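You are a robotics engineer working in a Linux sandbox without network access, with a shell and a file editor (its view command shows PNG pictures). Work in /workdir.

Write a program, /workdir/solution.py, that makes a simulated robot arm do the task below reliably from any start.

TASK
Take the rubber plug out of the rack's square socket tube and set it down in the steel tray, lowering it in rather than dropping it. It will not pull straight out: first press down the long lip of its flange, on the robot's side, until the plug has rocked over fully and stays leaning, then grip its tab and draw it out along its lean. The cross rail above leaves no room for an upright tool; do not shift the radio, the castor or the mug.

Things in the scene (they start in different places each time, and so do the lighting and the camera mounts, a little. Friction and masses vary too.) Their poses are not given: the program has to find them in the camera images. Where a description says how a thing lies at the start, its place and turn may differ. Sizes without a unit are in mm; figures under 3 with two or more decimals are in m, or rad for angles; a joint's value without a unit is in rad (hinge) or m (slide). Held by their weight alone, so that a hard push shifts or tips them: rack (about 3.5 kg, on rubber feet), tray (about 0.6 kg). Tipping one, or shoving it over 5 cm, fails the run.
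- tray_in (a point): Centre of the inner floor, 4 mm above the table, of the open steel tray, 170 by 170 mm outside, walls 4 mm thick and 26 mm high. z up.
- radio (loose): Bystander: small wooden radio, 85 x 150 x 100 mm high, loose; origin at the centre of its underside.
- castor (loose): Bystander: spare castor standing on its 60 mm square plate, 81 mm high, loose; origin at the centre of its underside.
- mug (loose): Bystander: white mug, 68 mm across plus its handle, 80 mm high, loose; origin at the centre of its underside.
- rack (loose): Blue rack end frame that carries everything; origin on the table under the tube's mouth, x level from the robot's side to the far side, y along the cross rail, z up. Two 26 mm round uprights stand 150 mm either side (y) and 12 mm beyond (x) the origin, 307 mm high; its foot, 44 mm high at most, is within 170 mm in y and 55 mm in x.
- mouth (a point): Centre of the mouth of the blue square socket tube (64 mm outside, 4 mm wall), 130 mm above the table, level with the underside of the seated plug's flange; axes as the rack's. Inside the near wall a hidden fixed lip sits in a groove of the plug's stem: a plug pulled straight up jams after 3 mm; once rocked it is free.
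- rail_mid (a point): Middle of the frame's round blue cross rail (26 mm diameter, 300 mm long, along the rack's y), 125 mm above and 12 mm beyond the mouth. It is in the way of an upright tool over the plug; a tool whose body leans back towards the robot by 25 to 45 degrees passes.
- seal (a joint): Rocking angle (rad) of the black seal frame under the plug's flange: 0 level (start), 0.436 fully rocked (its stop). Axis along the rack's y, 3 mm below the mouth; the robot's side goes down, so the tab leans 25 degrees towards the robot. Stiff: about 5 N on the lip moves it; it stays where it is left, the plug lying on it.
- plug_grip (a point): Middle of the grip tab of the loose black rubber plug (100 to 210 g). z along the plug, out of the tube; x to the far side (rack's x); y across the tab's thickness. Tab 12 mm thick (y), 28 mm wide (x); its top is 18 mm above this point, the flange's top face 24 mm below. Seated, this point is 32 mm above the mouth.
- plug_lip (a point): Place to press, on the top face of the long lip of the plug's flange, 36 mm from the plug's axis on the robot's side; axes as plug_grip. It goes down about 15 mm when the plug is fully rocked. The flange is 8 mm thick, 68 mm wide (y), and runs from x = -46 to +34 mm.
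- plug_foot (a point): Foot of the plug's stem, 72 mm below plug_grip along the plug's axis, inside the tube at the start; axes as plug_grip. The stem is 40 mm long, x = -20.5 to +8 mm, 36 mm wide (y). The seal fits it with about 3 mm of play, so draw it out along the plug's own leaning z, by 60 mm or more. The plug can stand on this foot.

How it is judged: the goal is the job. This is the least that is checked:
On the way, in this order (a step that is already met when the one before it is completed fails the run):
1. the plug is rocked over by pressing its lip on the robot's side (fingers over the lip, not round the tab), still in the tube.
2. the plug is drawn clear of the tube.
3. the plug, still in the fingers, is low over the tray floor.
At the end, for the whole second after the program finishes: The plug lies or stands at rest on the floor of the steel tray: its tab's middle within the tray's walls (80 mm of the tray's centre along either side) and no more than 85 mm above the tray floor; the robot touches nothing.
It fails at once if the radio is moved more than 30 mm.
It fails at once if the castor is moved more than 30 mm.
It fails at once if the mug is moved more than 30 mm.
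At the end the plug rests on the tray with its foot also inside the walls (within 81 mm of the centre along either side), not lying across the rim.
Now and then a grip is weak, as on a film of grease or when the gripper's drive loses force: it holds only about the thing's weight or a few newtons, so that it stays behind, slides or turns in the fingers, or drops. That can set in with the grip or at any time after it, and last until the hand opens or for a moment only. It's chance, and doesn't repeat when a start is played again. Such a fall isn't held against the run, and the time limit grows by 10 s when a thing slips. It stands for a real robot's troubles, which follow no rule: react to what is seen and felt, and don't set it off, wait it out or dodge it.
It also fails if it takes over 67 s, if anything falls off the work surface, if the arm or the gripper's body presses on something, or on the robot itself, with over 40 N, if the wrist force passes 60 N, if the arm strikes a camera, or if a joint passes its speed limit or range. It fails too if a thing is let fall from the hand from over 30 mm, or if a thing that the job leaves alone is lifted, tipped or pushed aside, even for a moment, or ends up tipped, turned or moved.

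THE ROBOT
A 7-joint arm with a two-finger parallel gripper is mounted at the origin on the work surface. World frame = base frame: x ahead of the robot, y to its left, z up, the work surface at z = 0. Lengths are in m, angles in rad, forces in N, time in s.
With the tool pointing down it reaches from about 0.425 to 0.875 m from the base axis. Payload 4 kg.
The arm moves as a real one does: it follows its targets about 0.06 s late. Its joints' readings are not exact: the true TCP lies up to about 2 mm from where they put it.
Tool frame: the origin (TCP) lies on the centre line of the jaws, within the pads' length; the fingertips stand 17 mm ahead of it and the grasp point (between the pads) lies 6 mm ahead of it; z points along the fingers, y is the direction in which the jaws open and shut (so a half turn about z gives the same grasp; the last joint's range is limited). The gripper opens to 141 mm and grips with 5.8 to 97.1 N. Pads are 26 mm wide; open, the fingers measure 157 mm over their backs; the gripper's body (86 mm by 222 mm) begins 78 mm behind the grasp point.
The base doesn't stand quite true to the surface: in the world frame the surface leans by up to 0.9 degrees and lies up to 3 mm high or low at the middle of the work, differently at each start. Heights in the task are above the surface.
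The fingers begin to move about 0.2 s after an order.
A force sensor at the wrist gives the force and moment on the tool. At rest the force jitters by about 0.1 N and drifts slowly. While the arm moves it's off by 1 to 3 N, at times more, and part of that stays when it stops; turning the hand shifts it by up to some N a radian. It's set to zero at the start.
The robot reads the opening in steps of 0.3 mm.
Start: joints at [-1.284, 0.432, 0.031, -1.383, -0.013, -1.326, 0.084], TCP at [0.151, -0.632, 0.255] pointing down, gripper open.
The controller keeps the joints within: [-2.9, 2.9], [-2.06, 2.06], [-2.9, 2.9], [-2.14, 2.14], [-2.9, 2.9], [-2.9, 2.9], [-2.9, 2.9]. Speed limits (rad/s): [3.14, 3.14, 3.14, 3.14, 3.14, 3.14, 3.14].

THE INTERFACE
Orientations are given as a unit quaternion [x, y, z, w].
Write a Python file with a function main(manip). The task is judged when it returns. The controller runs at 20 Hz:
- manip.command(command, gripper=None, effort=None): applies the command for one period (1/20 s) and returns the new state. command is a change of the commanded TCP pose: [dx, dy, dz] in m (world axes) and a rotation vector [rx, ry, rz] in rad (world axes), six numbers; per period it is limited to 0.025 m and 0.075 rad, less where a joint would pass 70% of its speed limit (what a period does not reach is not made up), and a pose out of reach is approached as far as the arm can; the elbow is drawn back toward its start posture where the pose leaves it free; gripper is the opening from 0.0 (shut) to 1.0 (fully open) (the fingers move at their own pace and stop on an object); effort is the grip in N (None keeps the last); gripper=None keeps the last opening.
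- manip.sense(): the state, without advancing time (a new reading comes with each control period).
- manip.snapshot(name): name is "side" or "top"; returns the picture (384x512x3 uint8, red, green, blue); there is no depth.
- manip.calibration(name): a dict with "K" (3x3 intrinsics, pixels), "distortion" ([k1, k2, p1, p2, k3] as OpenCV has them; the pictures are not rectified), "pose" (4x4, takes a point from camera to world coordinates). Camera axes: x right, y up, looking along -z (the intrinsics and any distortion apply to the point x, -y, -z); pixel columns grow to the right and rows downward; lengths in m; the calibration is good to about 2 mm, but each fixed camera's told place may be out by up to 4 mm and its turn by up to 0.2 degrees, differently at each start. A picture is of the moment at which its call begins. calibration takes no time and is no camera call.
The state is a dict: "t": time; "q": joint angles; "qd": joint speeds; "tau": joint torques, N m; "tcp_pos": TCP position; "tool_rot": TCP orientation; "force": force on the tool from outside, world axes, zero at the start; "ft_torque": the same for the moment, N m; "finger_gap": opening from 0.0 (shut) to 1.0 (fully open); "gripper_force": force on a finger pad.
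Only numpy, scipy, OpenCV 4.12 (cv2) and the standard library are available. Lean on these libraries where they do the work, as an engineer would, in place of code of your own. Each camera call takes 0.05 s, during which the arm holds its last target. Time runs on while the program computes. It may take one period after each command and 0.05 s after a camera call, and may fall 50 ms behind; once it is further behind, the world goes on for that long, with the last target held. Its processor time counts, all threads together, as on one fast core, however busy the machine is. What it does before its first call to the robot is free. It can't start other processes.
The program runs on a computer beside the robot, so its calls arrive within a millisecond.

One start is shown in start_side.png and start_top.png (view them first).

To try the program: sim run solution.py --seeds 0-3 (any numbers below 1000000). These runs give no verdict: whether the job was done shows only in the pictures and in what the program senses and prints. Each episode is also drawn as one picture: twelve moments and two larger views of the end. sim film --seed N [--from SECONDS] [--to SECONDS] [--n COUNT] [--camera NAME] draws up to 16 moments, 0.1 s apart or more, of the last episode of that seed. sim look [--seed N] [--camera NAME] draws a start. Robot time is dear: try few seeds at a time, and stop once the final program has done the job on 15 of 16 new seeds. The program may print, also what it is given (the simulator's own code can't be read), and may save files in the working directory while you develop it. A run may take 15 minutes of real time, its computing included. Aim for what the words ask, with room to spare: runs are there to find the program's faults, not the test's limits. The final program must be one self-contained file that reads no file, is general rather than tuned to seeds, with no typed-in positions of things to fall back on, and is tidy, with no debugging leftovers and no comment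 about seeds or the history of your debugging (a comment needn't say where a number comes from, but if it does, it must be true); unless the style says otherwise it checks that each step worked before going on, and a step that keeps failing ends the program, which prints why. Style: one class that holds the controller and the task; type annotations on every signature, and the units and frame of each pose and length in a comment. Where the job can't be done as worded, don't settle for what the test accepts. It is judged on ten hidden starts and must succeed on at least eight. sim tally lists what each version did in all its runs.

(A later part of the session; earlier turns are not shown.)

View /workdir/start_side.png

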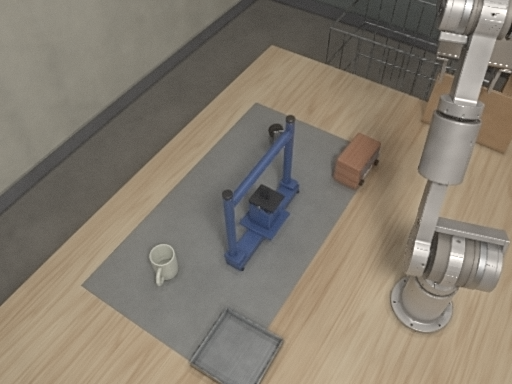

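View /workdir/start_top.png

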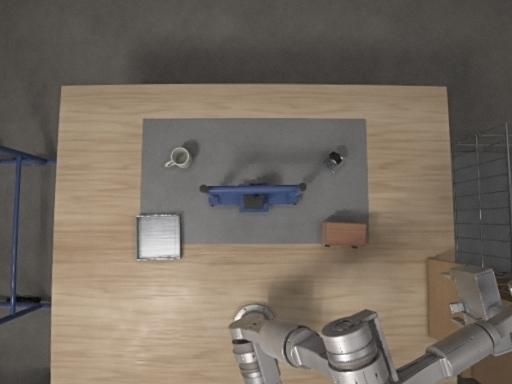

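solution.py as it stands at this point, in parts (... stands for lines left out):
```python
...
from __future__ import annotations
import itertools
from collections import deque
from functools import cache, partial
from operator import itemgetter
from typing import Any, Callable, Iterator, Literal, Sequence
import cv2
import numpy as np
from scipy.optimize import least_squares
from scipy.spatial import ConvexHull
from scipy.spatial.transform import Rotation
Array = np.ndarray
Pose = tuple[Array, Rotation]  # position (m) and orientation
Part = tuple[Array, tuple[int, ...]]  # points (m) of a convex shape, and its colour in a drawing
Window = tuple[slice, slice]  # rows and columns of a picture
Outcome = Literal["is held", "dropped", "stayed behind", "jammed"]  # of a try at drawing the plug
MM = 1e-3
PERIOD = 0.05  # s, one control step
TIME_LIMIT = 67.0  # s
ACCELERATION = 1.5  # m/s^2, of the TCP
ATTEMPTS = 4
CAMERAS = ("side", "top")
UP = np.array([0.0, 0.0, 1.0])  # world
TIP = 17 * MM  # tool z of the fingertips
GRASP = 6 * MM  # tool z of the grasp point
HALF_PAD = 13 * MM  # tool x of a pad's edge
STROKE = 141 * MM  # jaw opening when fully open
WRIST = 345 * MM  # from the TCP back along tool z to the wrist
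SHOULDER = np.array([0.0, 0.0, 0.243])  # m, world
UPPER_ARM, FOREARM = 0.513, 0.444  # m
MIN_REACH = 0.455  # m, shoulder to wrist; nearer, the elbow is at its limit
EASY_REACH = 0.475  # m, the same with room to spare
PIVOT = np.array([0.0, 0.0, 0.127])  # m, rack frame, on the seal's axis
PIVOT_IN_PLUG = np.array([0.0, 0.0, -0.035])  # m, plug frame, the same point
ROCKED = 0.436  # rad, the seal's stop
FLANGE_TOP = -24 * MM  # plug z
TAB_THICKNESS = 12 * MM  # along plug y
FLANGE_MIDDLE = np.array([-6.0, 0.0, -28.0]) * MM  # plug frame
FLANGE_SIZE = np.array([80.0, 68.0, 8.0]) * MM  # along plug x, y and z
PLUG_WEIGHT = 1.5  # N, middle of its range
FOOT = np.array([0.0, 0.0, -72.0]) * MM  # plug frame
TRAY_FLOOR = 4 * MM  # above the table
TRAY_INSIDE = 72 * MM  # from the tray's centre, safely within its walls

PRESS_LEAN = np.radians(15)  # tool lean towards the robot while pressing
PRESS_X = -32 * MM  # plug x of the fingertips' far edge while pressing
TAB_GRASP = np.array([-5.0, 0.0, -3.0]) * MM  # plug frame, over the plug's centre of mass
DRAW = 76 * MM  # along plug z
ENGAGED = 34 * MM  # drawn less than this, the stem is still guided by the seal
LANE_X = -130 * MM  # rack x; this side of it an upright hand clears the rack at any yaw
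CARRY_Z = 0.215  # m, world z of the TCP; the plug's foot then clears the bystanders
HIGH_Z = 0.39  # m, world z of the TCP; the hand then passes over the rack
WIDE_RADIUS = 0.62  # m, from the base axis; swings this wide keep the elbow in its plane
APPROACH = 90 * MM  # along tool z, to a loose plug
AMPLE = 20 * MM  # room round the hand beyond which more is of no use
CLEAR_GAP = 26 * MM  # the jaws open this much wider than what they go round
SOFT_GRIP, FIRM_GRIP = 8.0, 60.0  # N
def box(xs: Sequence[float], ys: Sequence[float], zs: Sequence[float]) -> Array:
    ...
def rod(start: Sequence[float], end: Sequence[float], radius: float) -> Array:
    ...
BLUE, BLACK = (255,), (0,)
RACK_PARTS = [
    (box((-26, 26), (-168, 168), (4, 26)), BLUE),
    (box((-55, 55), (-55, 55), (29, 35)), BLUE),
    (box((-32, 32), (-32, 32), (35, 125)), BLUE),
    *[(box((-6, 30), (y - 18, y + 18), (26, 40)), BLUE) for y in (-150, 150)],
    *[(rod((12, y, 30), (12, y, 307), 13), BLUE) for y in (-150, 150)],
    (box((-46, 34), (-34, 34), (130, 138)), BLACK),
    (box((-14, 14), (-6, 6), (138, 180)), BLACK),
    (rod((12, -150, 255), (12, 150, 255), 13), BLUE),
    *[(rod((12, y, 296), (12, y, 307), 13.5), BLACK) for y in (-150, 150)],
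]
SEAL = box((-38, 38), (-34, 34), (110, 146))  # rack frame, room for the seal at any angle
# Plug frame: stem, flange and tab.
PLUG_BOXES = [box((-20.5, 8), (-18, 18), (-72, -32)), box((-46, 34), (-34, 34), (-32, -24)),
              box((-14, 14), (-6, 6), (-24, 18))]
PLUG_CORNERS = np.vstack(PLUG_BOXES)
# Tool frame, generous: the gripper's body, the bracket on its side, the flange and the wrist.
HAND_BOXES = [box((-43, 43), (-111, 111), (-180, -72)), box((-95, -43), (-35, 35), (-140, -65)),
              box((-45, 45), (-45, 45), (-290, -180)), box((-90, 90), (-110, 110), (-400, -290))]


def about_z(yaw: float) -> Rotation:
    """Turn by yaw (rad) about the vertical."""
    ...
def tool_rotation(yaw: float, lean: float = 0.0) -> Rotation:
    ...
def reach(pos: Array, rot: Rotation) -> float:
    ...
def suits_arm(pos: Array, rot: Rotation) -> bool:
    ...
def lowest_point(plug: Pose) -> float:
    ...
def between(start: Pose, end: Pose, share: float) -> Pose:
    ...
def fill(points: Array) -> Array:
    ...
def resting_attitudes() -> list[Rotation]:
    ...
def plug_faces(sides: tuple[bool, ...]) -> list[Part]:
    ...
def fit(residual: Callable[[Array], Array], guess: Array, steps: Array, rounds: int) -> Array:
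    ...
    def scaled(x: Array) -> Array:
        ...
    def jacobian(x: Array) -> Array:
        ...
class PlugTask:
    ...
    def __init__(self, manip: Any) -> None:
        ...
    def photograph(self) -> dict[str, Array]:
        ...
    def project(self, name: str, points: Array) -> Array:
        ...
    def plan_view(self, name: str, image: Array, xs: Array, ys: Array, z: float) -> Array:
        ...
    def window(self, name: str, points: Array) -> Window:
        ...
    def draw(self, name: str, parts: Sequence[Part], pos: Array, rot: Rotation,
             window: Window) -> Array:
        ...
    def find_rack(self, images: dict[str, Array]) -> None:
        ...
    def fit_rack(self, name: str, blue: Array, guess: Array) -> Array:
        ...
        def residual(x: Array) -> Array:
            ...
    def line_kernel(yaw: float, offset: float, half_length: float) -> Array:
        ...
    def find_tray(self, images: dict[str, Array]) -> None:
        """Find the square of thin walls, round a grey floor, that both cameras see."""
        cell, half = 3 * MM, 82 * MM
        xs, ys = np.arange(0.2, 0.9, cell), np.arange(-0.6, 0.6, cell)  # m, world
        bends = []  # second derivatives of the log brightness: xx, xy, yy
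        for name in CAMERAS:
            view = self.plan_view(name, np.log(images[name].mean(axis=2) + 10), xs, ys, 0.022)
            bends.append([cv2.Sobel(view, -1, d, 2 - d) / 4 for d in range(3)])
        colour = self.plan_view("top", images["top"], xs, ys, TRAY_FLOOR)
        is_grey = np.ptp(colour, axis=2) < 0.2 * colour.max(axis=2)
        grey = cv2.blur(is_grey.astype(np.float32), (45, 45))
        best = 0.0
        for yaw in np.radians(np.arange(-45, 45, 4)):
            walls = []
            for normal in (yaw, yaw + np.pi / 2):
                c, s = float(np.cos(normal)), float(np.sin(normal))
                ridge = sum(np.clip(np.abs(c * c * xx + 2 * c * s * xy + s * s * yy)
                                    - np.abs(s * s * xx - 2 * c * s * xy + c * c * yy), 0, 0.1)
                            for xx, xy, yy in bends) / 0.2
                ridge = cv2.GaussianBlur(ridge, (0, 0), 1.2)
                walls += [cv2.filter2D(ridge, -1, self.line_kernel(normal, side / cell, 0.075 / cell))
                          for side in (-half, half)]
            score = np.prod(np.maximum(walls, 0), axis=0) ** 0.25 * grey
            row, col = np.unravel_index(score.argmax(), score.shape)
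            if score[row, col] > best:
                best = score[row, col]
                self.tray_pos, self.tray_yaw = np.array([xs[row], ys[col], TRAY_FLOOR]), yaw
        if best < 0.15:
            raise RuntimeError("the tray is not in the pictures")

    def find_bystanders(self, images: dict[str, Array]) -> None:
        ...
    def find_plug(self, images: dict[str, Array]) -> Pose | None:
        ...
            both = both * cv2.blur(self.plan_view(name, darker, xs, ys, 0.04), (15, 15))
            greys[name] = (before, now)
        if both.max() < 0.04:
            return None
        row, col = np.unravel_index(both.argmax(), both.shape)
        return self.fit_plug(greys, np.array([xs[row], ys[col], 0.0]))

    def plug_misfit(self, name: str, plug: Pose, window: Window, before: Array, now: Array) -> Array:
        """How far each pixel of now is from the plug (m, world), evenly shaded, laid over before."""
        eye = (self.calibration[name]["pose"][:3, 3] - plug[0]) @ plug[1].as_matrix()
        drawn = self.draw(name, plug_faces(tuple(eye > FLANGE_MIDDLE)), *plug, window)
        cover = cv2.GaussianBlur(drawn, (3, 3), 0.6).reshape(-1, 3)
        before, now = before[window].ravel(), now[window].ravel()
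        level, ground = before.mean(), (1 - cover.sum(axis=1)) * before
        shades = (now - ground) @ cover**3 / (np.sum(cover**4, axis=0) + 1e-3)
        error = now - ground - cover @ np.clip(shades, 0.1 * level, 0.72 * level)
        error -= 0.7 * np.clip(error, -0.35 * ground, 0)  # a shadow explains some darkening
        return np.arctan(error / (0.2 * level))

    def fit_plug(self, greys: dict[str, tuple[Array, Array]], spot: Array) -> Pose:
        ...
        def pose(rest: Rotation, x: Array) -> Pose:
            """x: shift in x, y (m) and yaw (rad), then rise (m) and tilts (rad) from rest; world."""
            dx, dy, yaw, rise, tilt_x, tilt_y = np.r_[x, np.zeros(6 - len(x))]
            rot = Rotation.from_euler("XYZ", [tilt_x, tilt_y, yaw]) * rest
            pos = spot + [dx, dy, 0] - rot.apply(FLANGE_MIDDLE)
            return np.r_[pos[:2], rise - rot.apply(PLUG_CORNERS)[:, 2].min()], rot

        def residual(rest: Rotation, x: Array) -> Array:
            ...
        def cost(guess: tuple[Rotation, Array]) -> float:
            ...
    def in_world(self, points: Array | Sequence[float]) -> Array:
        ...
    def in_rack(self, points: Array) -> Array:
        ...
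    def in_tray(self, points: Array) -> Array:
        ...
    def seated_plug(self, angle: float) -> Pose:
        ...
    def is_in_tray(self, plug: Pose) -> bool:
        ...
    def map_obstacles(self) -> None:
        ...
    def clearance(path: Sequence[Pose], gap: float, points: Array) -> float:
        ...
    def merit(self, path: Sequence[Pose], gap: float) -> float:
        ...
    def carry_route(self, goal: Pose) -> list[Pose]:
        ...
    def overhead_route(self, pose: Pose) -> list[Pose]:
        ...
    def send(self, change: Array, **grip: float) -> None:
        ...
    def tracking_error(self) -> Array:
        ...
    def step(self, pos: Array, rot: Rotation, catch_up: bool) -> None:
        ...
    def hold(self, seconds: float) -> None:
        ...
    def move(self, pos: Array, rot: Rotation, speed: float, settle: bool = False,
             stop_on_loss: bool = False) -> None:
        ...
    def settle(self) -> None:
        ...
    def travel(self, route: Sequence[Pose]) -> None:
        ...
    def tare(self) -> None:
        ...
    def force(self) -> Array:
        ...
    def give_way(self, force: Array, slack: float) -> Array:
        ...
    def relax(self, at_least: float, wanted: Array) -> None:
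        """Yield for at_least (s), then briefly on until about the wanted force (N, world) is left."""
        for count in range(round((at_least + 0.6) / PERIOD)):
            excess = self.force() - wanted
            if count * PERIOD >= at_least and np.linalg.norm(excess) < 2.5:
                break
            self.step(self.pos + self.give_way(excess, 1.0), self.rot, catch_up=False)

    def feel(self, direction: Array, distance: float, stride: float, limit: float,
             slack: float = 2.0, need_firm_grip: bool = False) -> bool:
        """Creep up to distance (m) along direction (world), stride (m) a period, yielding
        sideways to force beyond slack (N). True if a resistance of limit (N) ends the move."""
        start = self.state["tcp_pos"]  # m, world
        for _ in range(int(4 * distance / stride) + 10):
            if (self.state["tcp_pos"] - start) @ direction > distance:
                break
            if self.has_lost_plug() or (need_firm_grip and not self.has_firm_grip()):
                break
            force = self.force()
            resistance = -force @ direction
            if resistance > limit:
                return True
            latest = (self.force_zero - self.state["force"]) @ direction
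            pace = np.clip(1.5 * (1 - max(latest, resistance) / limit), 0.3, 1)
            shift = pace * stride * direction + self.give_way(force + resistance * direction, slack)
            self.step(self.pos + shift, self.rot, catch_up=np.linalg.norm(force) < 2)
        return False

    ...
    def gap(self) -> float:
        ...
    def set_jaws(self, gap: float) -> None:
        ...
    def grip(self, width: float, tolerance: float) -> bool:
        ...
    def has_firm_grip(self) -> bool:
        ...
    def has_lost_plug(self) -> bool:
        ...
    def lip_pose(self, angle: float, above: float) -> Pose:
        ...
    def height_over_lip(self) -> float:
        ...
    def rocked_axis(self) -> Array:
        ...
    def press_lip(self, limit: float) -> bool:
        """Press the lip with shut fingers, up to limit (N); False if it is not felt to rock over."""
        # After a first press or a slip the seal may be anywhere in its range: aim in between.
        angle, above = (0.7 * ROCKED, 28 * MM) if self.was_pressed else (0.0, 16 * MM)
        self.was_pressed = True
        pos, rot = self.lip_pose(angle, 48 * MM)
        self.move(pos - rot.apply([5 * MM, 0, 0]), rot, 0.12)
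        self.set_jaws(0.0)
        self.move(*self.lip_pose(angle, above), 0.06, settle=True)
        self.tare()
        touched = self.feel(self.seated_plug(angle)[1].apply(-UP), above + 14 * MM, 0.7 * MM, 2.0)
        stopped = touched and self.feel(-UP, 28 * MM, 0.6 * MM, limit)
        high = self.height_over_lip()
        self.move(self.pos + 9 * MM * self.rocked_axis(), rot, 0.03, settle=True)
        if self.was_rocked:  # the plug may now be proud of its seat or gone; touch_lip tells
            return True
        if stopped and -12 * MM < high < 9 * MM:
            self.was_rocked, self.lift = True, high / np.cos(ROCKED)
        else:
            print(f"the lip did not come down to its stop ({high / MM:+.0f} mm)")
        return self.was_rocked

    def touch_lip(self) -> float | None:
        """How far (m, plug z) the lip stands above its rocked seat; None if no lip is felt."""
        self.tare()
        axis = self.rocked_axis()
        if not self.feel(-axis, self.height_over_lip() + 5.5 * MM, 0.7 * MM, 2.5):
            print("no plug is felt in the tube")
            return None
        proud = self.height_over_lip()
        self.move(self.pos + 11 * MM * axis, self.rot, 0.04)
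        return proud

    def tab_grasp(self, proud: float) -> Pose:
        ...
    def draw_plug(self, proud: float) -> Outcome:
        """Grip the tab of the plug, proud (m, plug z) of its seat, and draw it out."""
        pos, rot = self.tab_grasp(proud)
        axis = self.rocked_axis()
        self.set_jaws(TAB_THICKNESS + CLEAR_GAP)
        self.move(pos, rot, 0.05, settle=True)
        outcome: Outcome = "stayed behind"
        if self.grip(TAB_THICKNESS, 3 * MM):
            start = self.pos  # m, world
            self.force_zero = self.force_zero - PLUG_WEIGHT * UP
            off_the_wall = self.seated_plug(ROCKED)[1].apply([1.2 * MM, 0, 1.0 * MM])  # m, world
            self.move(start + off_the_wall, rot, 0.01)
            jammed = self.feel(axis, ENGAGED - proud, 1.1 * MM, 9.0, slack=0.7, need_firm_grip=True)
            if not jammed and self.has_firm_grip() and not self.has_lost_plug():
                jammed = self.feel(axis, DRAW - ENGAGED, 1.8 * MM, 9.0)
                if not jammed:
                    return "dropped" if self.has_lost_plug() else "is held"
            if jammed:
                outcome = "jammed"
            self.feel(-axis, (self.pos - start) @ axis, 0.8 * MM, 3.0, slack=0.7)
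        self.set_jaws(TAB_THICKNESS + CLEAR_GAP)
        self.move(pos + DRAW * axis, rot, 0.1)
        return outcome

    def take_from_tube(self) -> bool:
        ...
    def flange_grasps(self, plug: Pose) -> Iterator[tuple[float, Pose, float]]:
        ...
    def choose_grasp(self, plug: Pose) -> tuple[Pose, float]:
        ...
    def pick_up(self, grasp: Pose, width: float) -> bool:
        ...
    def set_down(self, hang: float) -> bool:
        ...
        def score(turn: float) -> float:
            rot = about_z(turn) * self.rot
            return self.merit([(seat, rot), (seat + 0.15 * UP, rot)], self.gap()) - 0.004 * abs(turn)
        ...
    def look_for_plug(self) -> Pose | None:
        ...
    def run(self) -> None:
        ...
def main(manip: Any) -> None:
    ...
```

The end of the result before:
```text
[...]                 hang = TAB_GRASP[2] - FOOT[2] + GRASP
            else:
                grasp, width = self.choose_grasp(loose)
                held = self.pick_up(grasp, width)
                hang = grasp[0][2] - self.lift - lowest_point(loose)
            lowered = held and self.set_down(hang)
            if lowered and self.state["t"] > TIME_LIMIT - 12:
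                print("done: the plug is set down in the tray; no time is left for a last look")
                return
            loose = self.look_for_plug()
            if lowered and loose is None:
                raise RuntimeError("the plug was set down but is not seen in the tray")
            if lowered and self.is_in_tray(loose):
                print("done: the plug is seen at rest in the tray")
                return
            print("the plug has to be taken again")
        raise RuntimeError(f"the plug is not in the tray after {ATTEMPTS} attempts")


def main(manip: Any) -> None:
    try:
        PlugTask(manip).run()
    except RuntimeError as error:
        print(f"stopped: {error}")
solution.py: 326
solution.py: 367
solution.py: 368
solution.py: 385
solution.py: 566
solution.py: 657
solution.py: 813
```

```bash
cd /workdir; python3 - <<'E'
s=open('solution.py').read()
def sub(a,b):
    global s
    assert s.count(a)==1,(a,s.count(a)); s=s.replace(a,b)
sub('''            if resistance > limit:
                return True
''','''            if resistance > limit:
                self.hold(2 * PERIOD)  # a true contact is still there at rest
                if -self.force() @ direction > 0.6 * limit:
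                    return True
                continue
''')
sub("self.feel(-UP, 28 * MM, 0.6","self.feel(-UP, 34 * MM, 0.6")
sub("the bracket on its side, the flange and the wrist","the bracket on its side, its mount and the wrist")
sub("# plug frame, over the plug's centre of mass","# plug frame, about over the centre of mass")
sub('''                walls += [cv2.filter2D(ridge, -1, self.line_kernel(normal, side / cell, 0.075 / cell))
                          for side in (-half, half)]''','''                kernels = [self.line_kernel(normal, at / cell, 0.075 / cell) for at in (-half, half)]
                walls += [cv2.filter2D(ridge, -1, kernel) for kernel in kernels]'''.replace("kernels = [self.line_kernel(normal, at / cell, 0.075 / cell) for at in (-half, half)]","kernels = [self.line_kernel(normal, offset / cell, 0.075 / cell)\n                           for offset in (-half, half)]"))
sub('''window: Window, before: Array, now: Array) -> Array:
        """How far each pixel of now is from the plug (m, world), evenly shaded, laid over before."""''','''window: Window, before: Array,
                    now: Array) -> Array:
        """Error of each pixel of now against the plug (m, world), shaded and laid over before."""''')
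sub('"""x: shift in x, y (m) and yaw (rad), then rise (m) and tilts (rad) from rest; world."""','"""x, world: shift (m) and yaw (rad), then rise (m) and tilts (rad) from rest."""')
sub('"""Yield for at_least (s), then briefly on until about the wanted force (N, world) is left."""','"""Yield towards a wanted force (N, world) for at_least (s), a little longer if need be."""')
sub('"""Press the lip with shut fingers, up to limit (N); False if it is not felt to rock over."""','"""Press the lip with shut fingers, up to limit (N); False if it does not rock over."""')
sub('''            return self.merit([(seat, rot), (seat + 0.15 * UP, rot)], self.gap()) - 0.004 * abs(turn)''','''            path = [(seat, rot), (seat + 0.15 * UP, rot)]
            return self.merit(path, self.gap()) - 0.004 * abs(turn)''')
sub('''        axis = self.rocked_axis()
        if not self.feel(-axis, self.height''','''        axis = self.rocked_axis()
        if not self.feel(-axis, self.height''')
open('solution.py','w').write(s)
E
awk 'length>100{print FILENAME": "FNR}' solution.py; sed -n 285,590p solution.py
```

```bash
cd /workdir; mv d/r_* old; (cat solution.py; echo "LO,HI=0.1,1.4"; sed 's/self._n<6/self._n<12/; s/self._n==6/self._n==12/' drop.py | sed 's/_n<12/_n<6/; s/_n==12/_n==6/'; cat trace.py wrap.py) > dev.py; sim run dev.py --seeds 18,20 | grep -v drawn
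```

```text
        bounds = about_z(guess[2]).apply(box((-90, 90), (-200, 200), (0, 320)))
        window = self.window(name, bounds + [guess[0], guess[1], 0])
        patch = blue[window]
        paint, ground = np.median(patch[patch > 0.1]), np.median(patch[patch < 0.1])
        seen = np.clip(2 * (patch - ground) / (paint - ground) - 0.5, 0, 1)

        def residual(x: Array) -> Array:
            drawn = self.draw(name, RACK_PARTS, np.array([x[0], x[1], 0]), about_z(x[2]), window)
            return cv2.GaussianBlur(drawn - seen, (0, 0), 1.0).ravel()
        return fit(residual, guess, np.array([MM, MM, 0.005]), 15)

    @staticmethod
    def line_kernel(yaw: float, offset: float, half_length: float) -> Array:
        """Plan-view kernel averaging along a line square to yaw (rad); lengths in grid cells."""
        half = int(np.hypot(offset, half_length)) + 2
        rows, cols = np.mgrid[-half:half + 1, -half:half + 1]
        across = rows * np.cos(yaw) + cols * np.sin(yaw) - offset
        along = cols * np.cos(yaw) - rows * np.sin(yaw)
        kernel = np.clip(1 - np.abs(across), 0, 1) * (np.abs(along) <= half_length)
        return (kernel / kernel.sum()).astype(np.float32)

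    def find_tray(self, images: dict[str, Array]) -> None:
        """Find the square of thin walls, round a grey floor, that both cameras see."""
        cell, half = 3 * MM, 82 * MM
        xs, ys = np.arange(0.2, 0.9, cell), np.arange(-0.6, 0.6, cell)  # m, world
        bends = []  # second derivatives of the log brightness: xx, xy, yy
        for name in CAMERAS:
            view = self.plan_view(name, np.log(images[name].mean(axis=2) + 10), xs, ys, 0.022)
            bends.append([cv2.Sobel(view, -1, d, 2 - d) / 4 for d in range(3)])
        colour = self.plan_view("top", images["top"], xs, ys, TRAY_FLOOR)
        is_grey = np.ptp(colour, axis=2) < 0.2 * colour.max(axis=2)
        grey = cv2.blur(is_grey.astype(np.float32), (45, 45))
        best = 0.0
        for yaw in np.radians(np.arange(-45, 45, 4)):
            walls = []
            for normal in (yaw, yaw + np.pi / 2):
                c, s = float(np.cos(normal)), float(np.sin(normal))
                ridge = sum(np.clip(np.abs(c * c * xx + 2 * c * s * xy + s * s * yy)
                                    - np.abs(s * s * xx - 2 * c * s * xy + c * c * yy), 0, 0.1)
                            for xx, xy, yy in bends) / 0.2
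                ridge = cv2.GaussianBlur(ridge, (0, 0), 1.2)
                kernels = [self.line_kernel(normal, offset / cell, 0.075 / cell)
                           for offset in (-half, half)]
                walls += [cv2.filter2D(ridge, -1, kernel) for kernel in kernels]
            score = np.prod(np.maximum(walls, 0), axis=0) ** 0.25 * grey
            row, col = np.unravel_index(score.argmax(), score.shape)
            if score[row, col] > best:
                best = score[row, col]
                self.tray_pos, self.tray_yaw = np.array([xs[row], ys[col], TRAY_FLOOR]), yaw
        if best < 0.15:
            raise RuntimeError("the tray is not in the pictures")

    def find_bystanders(self, images: dict[str, Array]) -> None:
        """Points (m, world) where both cameras see something stand out from the table."""
        xs, ys = np.arange(0.2, 0.9, 6 * MM), np.arange(-0.6, 0.6, 6 * MM)  # m, world
        standing = np.ones((len(xs), len(ys)), bool)
        for name in CAMERAS:
            view = self.plan_view(name, images[name], xs, ys, 0.07)
            ground = cv2.medianBlur(view.astype(np.uint8), 41)
            standing &= np.abs(np.log((view + 5) / (ground + 5.0))).max(axis=2) > 0.25
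        rows, cols = np.nonzero(standing)
        points = np.c_[xs[rows], ys[cols], np.zeros(len(rows))]
        on_rack = np.all(np.abs(self.in_rack(points)[:, :2]) < [0.075, 0.175], axis=1)
        on_tray = np.all(np.abs(self.in_tray(points)[:, :2]) < 0.1, axis=1)
        self.bystanders = np.vstack([points[~on_rack & ~on_tray] + z * UP for z in (0.05, 0.095)])

    def find_plug(self, images: dict[str, Array]) -> Pose | None:
        """World pose (m) of the loose plug, from what has gone dark since the first pictures."""
        cell = 4 * MM
        xs, ys = np.arange(0.2, 0.9, cell), np.arange(-0.65, 0.65, cell)  # m, world
        greys, both = {}, 1.0
        for name in CAMERAS:
            before, now = (im[name].mean(axis=2) + 3 for im in (self.first_images, images))
            mouth = self.window(name, self.in_world(SEAL))
            now[mouth] = before[mouth]
            darker = np.clip((0.8 - now / before) / 0.3, 0, 1)
            both = both * cv2.blur(self.plan_view(name, darker, xs, ys, 0.04), (15, 15))
            greys[name] = (before, now)
        if both.max() < 0.04:
            return None
        row, col = np.unravel_index(both.argmax(), both.shape)
        return self.fit_plug(greys, np.array([xs[row], ys[col], 0.0]))

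    def plug_misfit(self, name: str, plug: Pose, window: Window, before: Array,
                    now: Array) -> Array:
        """Error of each pixel of now against the plug (m, world), shaded and laid over before."""
        eye = (self.calibration[name]["pose"][:3, 3] - plug[0]) @ plug[1].as_matrix()
        drawn = self.draw(name, plug_faces(tuple(eye > FLANGE_MIDDLE)), *plug, window)
        cover = cv2.GaussianBlur(drawn, (3, 3), 0.6).reshape(-1, 3)
        before, now = before[window].ravel(), now[window].ravel()
        level, ground = before.mean(), (1 - cover.sum(axis=1)) * before
        shades = (now - ground) @ cover**3 / (np.sum(cover**4, axis=0) + 1e-3)
        error = now - ground - cover @ np.clip(shades, 0.1 * level, 0.72 * level)
        error -= 0.7 * np.clip(error, -0.35 * ground, 0)  # a shadow explains some darkening
        return np.arctan(error / (0.2 * level))

    def fit_plug(self, greys: dict[str, tuple[Array, Array]], spot: Array) -> Pose:
        """World pose (m) of the plug near spot (m, world) that best explains both pictures."""
        bounds = spot + box((-70, 70), (-70, 70), (0, 100))
        windows = {name: self.window(name, bounds) for name in CAMERAS}

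        def pose(rest: Rotation, x: Array) -> Pose:
            """x, world: shift (m) and yaw (rad), then rise (m) and tilts (rad) from rest."""
            dx, dy, yaw, rise, tilt_x, tilt_y = np.r_[x, np.zeros(6 - len(x))]
            rot = Rotation.from_euler("XYZ", [tilt_x, tilt_y, yaw]) * rest
            pos = spot + [dx, dy, 0] - rot.apply(FLANGE_MIDDLE)
            return np.r_[pos[:2], rise - rot.apply(PLUG_CORNERS)[:, 2].min()], rot

        def residual(rest: Rotation, x: Array) -> Array:
            plug = pose(rest, x)
            errors = [self.plug_misfit(name, plug, windows[name], *greys[name]) for name in CAMERAS]
            return np.concatenate([*errors, x[3:4] / (5 * MM), x[4:] / 0.15])

        def cost(guess: tuple[Rotation, Array]) -> float:
            return float(np.sum(residual(*guess) ** 2))

        guesses = [(rest, np.array([0, 0, yaw])) for rest in resting_attitudes()
                   for yaw in np.radians(np.arange(0, 360, 20))]
        steps = np.array([1.5 * MM, 1.5 * MM, 0.05, 1.5 * MM, 0.05, 0.05])
        for keep, size, rounds in ((50, 3, 4), (12, 3, 8), (5, 6, 10)):
            guesses = [(rest, fit(partial(residual, rest), np.r_[x, np.zeros(size - len(x))],
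                                  steps[:size], rounds))
                       for rest, x in sorted(guesses, key=cost)[:keep]]
        return pose(*min(guesses, key=cost))

    # --------------------------------------------------------------- geometry

    def in_world(self, points: Array | Sequence[float]) -> Array:
        """World positions (m) of points (m) in the rack frame."""
        return self.rack_pos + about_z(self.rack_yaw).apply(points)

    def in_rack(self, points: Array) -> Array:
        """Rack-frame positions (m) of points (m) in the world."""
        return about_z(-self.rack_yaw).apply(points - self.rack_pos)

    def in_tray(self, points: Array) -> Array:
        """Positions (m) from tray_in, along the tray's sides, of points (m) in the world."""
        return about_z(-self.tray_yaw).apply(points - self.tray_pos)

    def seated_plug(self, angle: float) -> Pose:
        """World pose (m) of the plug in the tube with the seal at angle (rad)."""
        rot = Rotation.from_euler("ZY", [self.rack_yaw, -angle])
        return self.in_world(PIVOT) + self.lift * UP - rot.apply(PIVOT_IN_PLUG), rot

    def is_in_tray(self, plug: Pose) -> bool:
        """Whether the plug at this world pose (m) rests on the tray's floor, within its walls."""
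        pos, rot = plug
        ends = self.in_tray(np.array([pos, pos + rot.apply(FOOT)]))
        return bool(np.abs(ends[:, :2]).max() < TRAY_INSIDE and lowest_point(plug) < 20 * MM)

    def map_obstacles(self) -> None:
        """Gather the points (m, world) that the hand has to keep away from."""
        rack = [fill(points) for points, colour in RACK_PARTS if colour == BLUE]
        wall = fill(box((82, 84), (-84, 84), (20, 22)))  # m, from tray_in
        rim = [about_z(self.tray_yaw + side * np.pi / 2).apply(wall) for side in range(4)]
        self.obstacles = np.vstack([self.in_world(np.vstack([*rack, fill(SEAL)])),
                                    np.vstack(rim) + self.tray_pos])

    @staticmethod
    def clearance(path: Sequence[Pose], gap: float, points: Array) -> float:
        """Least distance (m) from the hand, its jaws gap (m) apart, to the table or to the
        points (m, world) along a path of TCP poses (m, world)."""
        fingers = [box((-14, 14), (0, side * 8), (-72, 17)) + [0, side * gap / 2, 0]
                   for side in (-1, 1)]
        boxes = np.array(HAND_BOXES + fingers)
        low, high = boxes.min(axis=1)[:, None], boxes.max(axis=1)[:, None]
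        least = np.inf
        for start, end in zip(path, path[1:]):
            swept = np.linalg.norm(end[0] - start[0]) + 0.15 * (end[1] * start[1].inv()).magnitude()
            for share in np.linspace(0, 1, int(swept / (40 * MM)) + 2):
                pos, rot = between(start, end, share)
                local = (points - pos) @ rot.as_matrix()
                outside = np.maximum(np.maximum(low - local, local - high), 0)
                squares = np.einsum("ijk,ijk->ij", outside, outside)
                lowest = pos[2] + rot.apply(boxes.reshape(-1, 3))[:, 2].min()
                least = min(least, np.sqrt(squares.min(initial=1.0)), lowest)
        return least

    def merit(self, path: Sequence[Pose], gap: float) -> float:
        """Room (m, 2 * AMPLE at most) for the hand, its jaws gap (m) apart, on TCP poses
        (m, world) that start at a grasp or release; -inf if the path is barred."""
        if not suits_arm(*path[0]):
            return -np.inf
        room = self.clearance(path, gap, self.obstacles)
        if room < 2 * MM:
            return -np.inf
        return (min(room, AMPLE) + min(self.clearance(path, gap, self.bystanders), AMPLE)
                + 0.4 * min(reach(*path[0]) - EASY_REACH - AMPLE, 0))

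    def carry_route(self, goal: Pose) -> list[Pose]:
        """TCP poses (m, world) from here to goal, past the rack's near side, as low as is clear."""
        for height in (CARRY_Z, 0.3, HIGH_Z):  # m, world
            halves = []
            for pos, rot in ((self.pos, self.rot), goal):
                x, y, _ = self.in_rack(pos)
                halves.append([(self.in_world([x, y, height]), rot),
                               (self.in_world([min(x, LANE_X), y, height]), rot)])
            path = halves[0] + halves[1][::-1]
            if self.clearance(path, self.gap(), self.obstacles) > AMPLE:
                break
        return path + [goal]

    def overhead_route(self, pose: Pose) -> list[Pose]:
        """TCP poses (m, world) from the starting pose over everything and down to pose."""
        start, end = (np.arctan2(pos[1], pos[0]) for pos, _ in (self.home, pose))
        path = [self.home]
        if abs(end - start) > 0.9:
            middle = (start + end) / 2
            path.append((about_z(middle).apply([WIDE_RADIUS, 0, HIGH_Z]), tool_rotation(middle)))
        return path + [(np.r_[pose[0][:2], HIGH_Z], pose[1]), pose]

    # ----------------------------------------------------------------- motion

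    def send(self, change: Array, **grip: float) -> None:
        """One control period: change of the TCP target (m and rad, world) and gripper orders."""
        self.state = self.manip.command(change, **grip)
        self.forces.append(self.state["force"])
        self.due = (self.pos, self.rot)

    def tracking_error(self) -> Array:
        """Shift (m) and turn (rad), world, from the TCP to where it should be by now."""
        turn = self.due[1] * Rotation.from_quat(self.state["tool_rot"]).inv()
        return np.r_[self.due[0] - self.state["tcp_pos"], turn.as_rotvec()]

    def step(self, pos: Array, rot: Rotation, catch_up: bool) -> None:
        """One period to a TCP pose (m, world); catch_up makes good what the arm has lost."""
        change = np.r_[pos - self.pos, (rot * self.rot.inv()).as_rotvec()]
        if catch_up:
            error, slack = self.tracking_error(), np.repeat([0.4 * MM, 0.002], 3)
            change += 0.25 * (error - np.clip(error, -slack, slack))
        self.send(change)
        self.pos, self.rot = pos, rot

    def hold(self, seconds: float) -> None:
        """Keep the present target."""
        for _ in range(round(seconds / PERIOD)):
            self.send(np.zeros(6))

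    def move(self, pos: Array, rot: Rotation, speed: float, settle: bool = False,
             stop_on_loss: bool = False) -> None:
        """Straight move of the TCP in free space to pos (m), rot (world) at a mean speed (m/s)."""
        start = (self.pos, self.rot)
        length, angle = np.linalg.norm(pos - self.pos), (rot * self.rot.inv()).magnitude()
        seconds = max(length / speed, angle / 0.9, np.sqrt(6 * length / ACCELERATION), PERIOD)
        force_limit = np.linalg.norm(self.force()) + 20  # N
        done = 0.0
        while done < 1 and not (stop_on_loss and self.has_lost_plug()):
            lagging = np.linalg.norm(self.tracking_error()[:3]) > 15 * MM
            done = min(1.0, done + PERIOD / seconds * (0.3 if lagging else 1.0))
            self.step(*between(start, (pos, rot), done * done * (3 - 2 * done)), catch_up=True)
            if np.linalg.norm(self.force()) > force_limit:
                raise RuntimeError("the hand ran into something")
        if settle:
            self.settle()

    def settle(self) -> None:
        """Give the TCP up to a second to come to the wanted pose."""
        for count in range(20):
            self.step(self.pos, self.rot, catch_up=True)
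            error = np.abs(self.tracking_error())
            if count > 1 and error[:3].max() < 1.2 * MM and error[3:].max() < 0.01:
                break

    def travel(self, route: Sequence[Pose]) -> None:
        """Go through TCP poses (m, world), stopping if the plug drops out of the fingers."""
        for pos, rot in route:
            self.move(pos, rot, 0.22 if self.held_width else 0.33, stop_on_loss=True)

    def tare(self) -> None:
        """Take the force at rest as zero."""
        self.hold(0.2)
        self.force_zero = np.mean(self.forces, axis=0)

    def force(self) -> Array:
        """Force on the tool since the last tare, freed of single spikes (N, world)."""
        return np.median(self.forces, axis=0) - self.force_zero

    def give_way(self, force: Array, slack: float) -> Array:
        """Shift (m, world) for one period that yields to force (N, world) beyond slack (N)."""
        size = np.linalg.norm(force)
        return force / max(size, 1e-6) * np.clip(size - slack, 0, 10) * 0.06 * MM

    def relax(self, at_least: float, wanted: Array) -> None:
        """Yield towards a wanted force (N, world) for at_least (s), a little longer if need be."""
        for count in range(round((at_least + 0.6) / PERIOD)):
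            excess = self.force() - wanted
            if count * PERIOD >= at_least and np.linalg.norm(excess) < 2.5:
                break
            self.step(self.pos + self.give_way(excess, 1.0), self.rot, catch_up=False)

    def feel(self, direction: Array, distance: float, stride: float, limit: float,
             slack: float = 2.0, need_firm_grip: bool = False) -> bool:
        """Creep up to distance (m) along direction (world), stride (m) a period, yielding
        sideways to force beyond slack (N). True if a resistance of limit (N) ends the move."""
        start = self.state["tcp_pos"]  # m, world
        for _ in range(int(4 * distance / stride) + 10):
            if (self.state["tcp_pos"] - start) @ direction > distance:
                break
            if self.has_lost_plug() or (need_firm_grip and not self.has_firm_grip()):
                break
            force = self.force()
            resistance = -force @ direction
            if resistance > limit:
                self.hold(2 * PERIOD)  # a true contact is still there at rest
                if -self.force() @ direction > 0.6 * limit:
                    return True
```

```text
seed 18: ran (64.98 s, 0.57 s of it while the program computed)
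  peaks (forces smoothed over 0.04 s; joint_speed as a share of its limit): {'wrist_N': 23.09, 'joint_speed': 0.34}
  printed:
      10.2 press_lip (True, np.float64(2.7))
      11.3 touch_lip 0.4
    DEV DROP at 0.93 [-0.027 -0.     0.179]
      17.0 draw_plug stayed behind
    the plug stayed behind
      21.6 press_lip (True, np.float64(2.7))
      22.8 touch_lip 9.4
      28.6 draw_plug jammed
    the plug jammed
      34.0 press_lip (True, np.float64(2.7))
      35.0 touch_lip 9.3
      40.8 draw_plug jammed
    the plug jammed
      47.5 press_lip (True, np.float64(2.7))
      48.7 touch_lip 1.2
      55.1 draw_plug is held
    the plug is held
      63.7 set_down True
    done: the plug is set down in the tray; no time is left for a last look
    d/r_381339_19334.pkl maxq [1.28 0.45 0.39 2.   0.2  1.59 1.12] 13.57:12mm/8N 13.93:12mm/60N 15.07:12mm/40N 15.18:12mm/37N 15.53:14mm/0N 15.82:12mm/60N 16.02:12mm/20N 16.23:15mm/0N 24.88:12mm/8N 25.23:12mm/60N 27.38:12mm/20N 27.57:15mm/0N 37.33:12mm/8N 37.67:12mm/60N 39.62:12mm/20N 39.83:15mm/0N 50.77:12mm/8N 51.73:12mm/60N 62.48:12mm/20N 62.67:15mm/0N
seed 20: ran (66.86 s, 0.96 s of it while the program computed)
  peaks (forces smoothed over 0.04 s; joint_speed as a share of its limit): {'wrist_N': 23.24, 'joint_speed': 0.32}
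  printed:
      9.9 press_lip (True, np.float64(2.1))
      11.2 touch_lip 0.5
    the grip is weak (5 N)
    DEV DROP at 0.77 [-0.025  0.001  0.176]
      18.2 draw_plug stayed behind
    the plug stayed behind
      23.6 press_lip (True, np.float64(2.1))
      24.7 touch_lip 8.8
      30.2 draw_plug jammed
    the plug jammed
      35.1 press_lip (True, np.float64(2.1))
      36.2 touch_lip 8.6
    the grip is weak (34 N)
    the grip is weak (29 N)
      45.0 draw_plug jammed
    the plug jammed
      50.6 press_lip (True, np.float64(2.1))
      51.8 touch_lip 0.1
      57.6 draw_plug is held
    the plug is held
      65.6 set_down True
    done: the plug is set down in the tray; no time is left for a last look
    d/r_398288_19337.pkl maxq [1.28 0.44 0.56 2.13 0.16 1.59 0.7 ] 13.21:12mm/8N 13.46:12mm/5N 14.21:15mm/0N 14.86:12mm/8N 15.21:12mm/60N 16.66:14mm/0N 16.96:12mm/60N 17.16:12mm/20N 17.36:15mm/0N 26.81:12mm/8N 27.16:12mm/60N 29.01:12mm/20N 29.21:15mm/0N 38.31:12mm/8N 38.66:12mm/34N 39.11:12mm/20N 39.31:15mm/0N 39.96:12mm/8N 40.56:12mm/60N 40.91:12mm/37N 40.96:12mm/29N 41.01:12mm/20N 41.21:15mm/0N 41.86:12mm/8N 42.21:12mm/60N 43.76:12mm/20N 43.96:15mm/0N 53.86:12mm/8N 54.21:12mm/60N 64.36:12mm/20N 64.56:15mm/0N
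2 run
```

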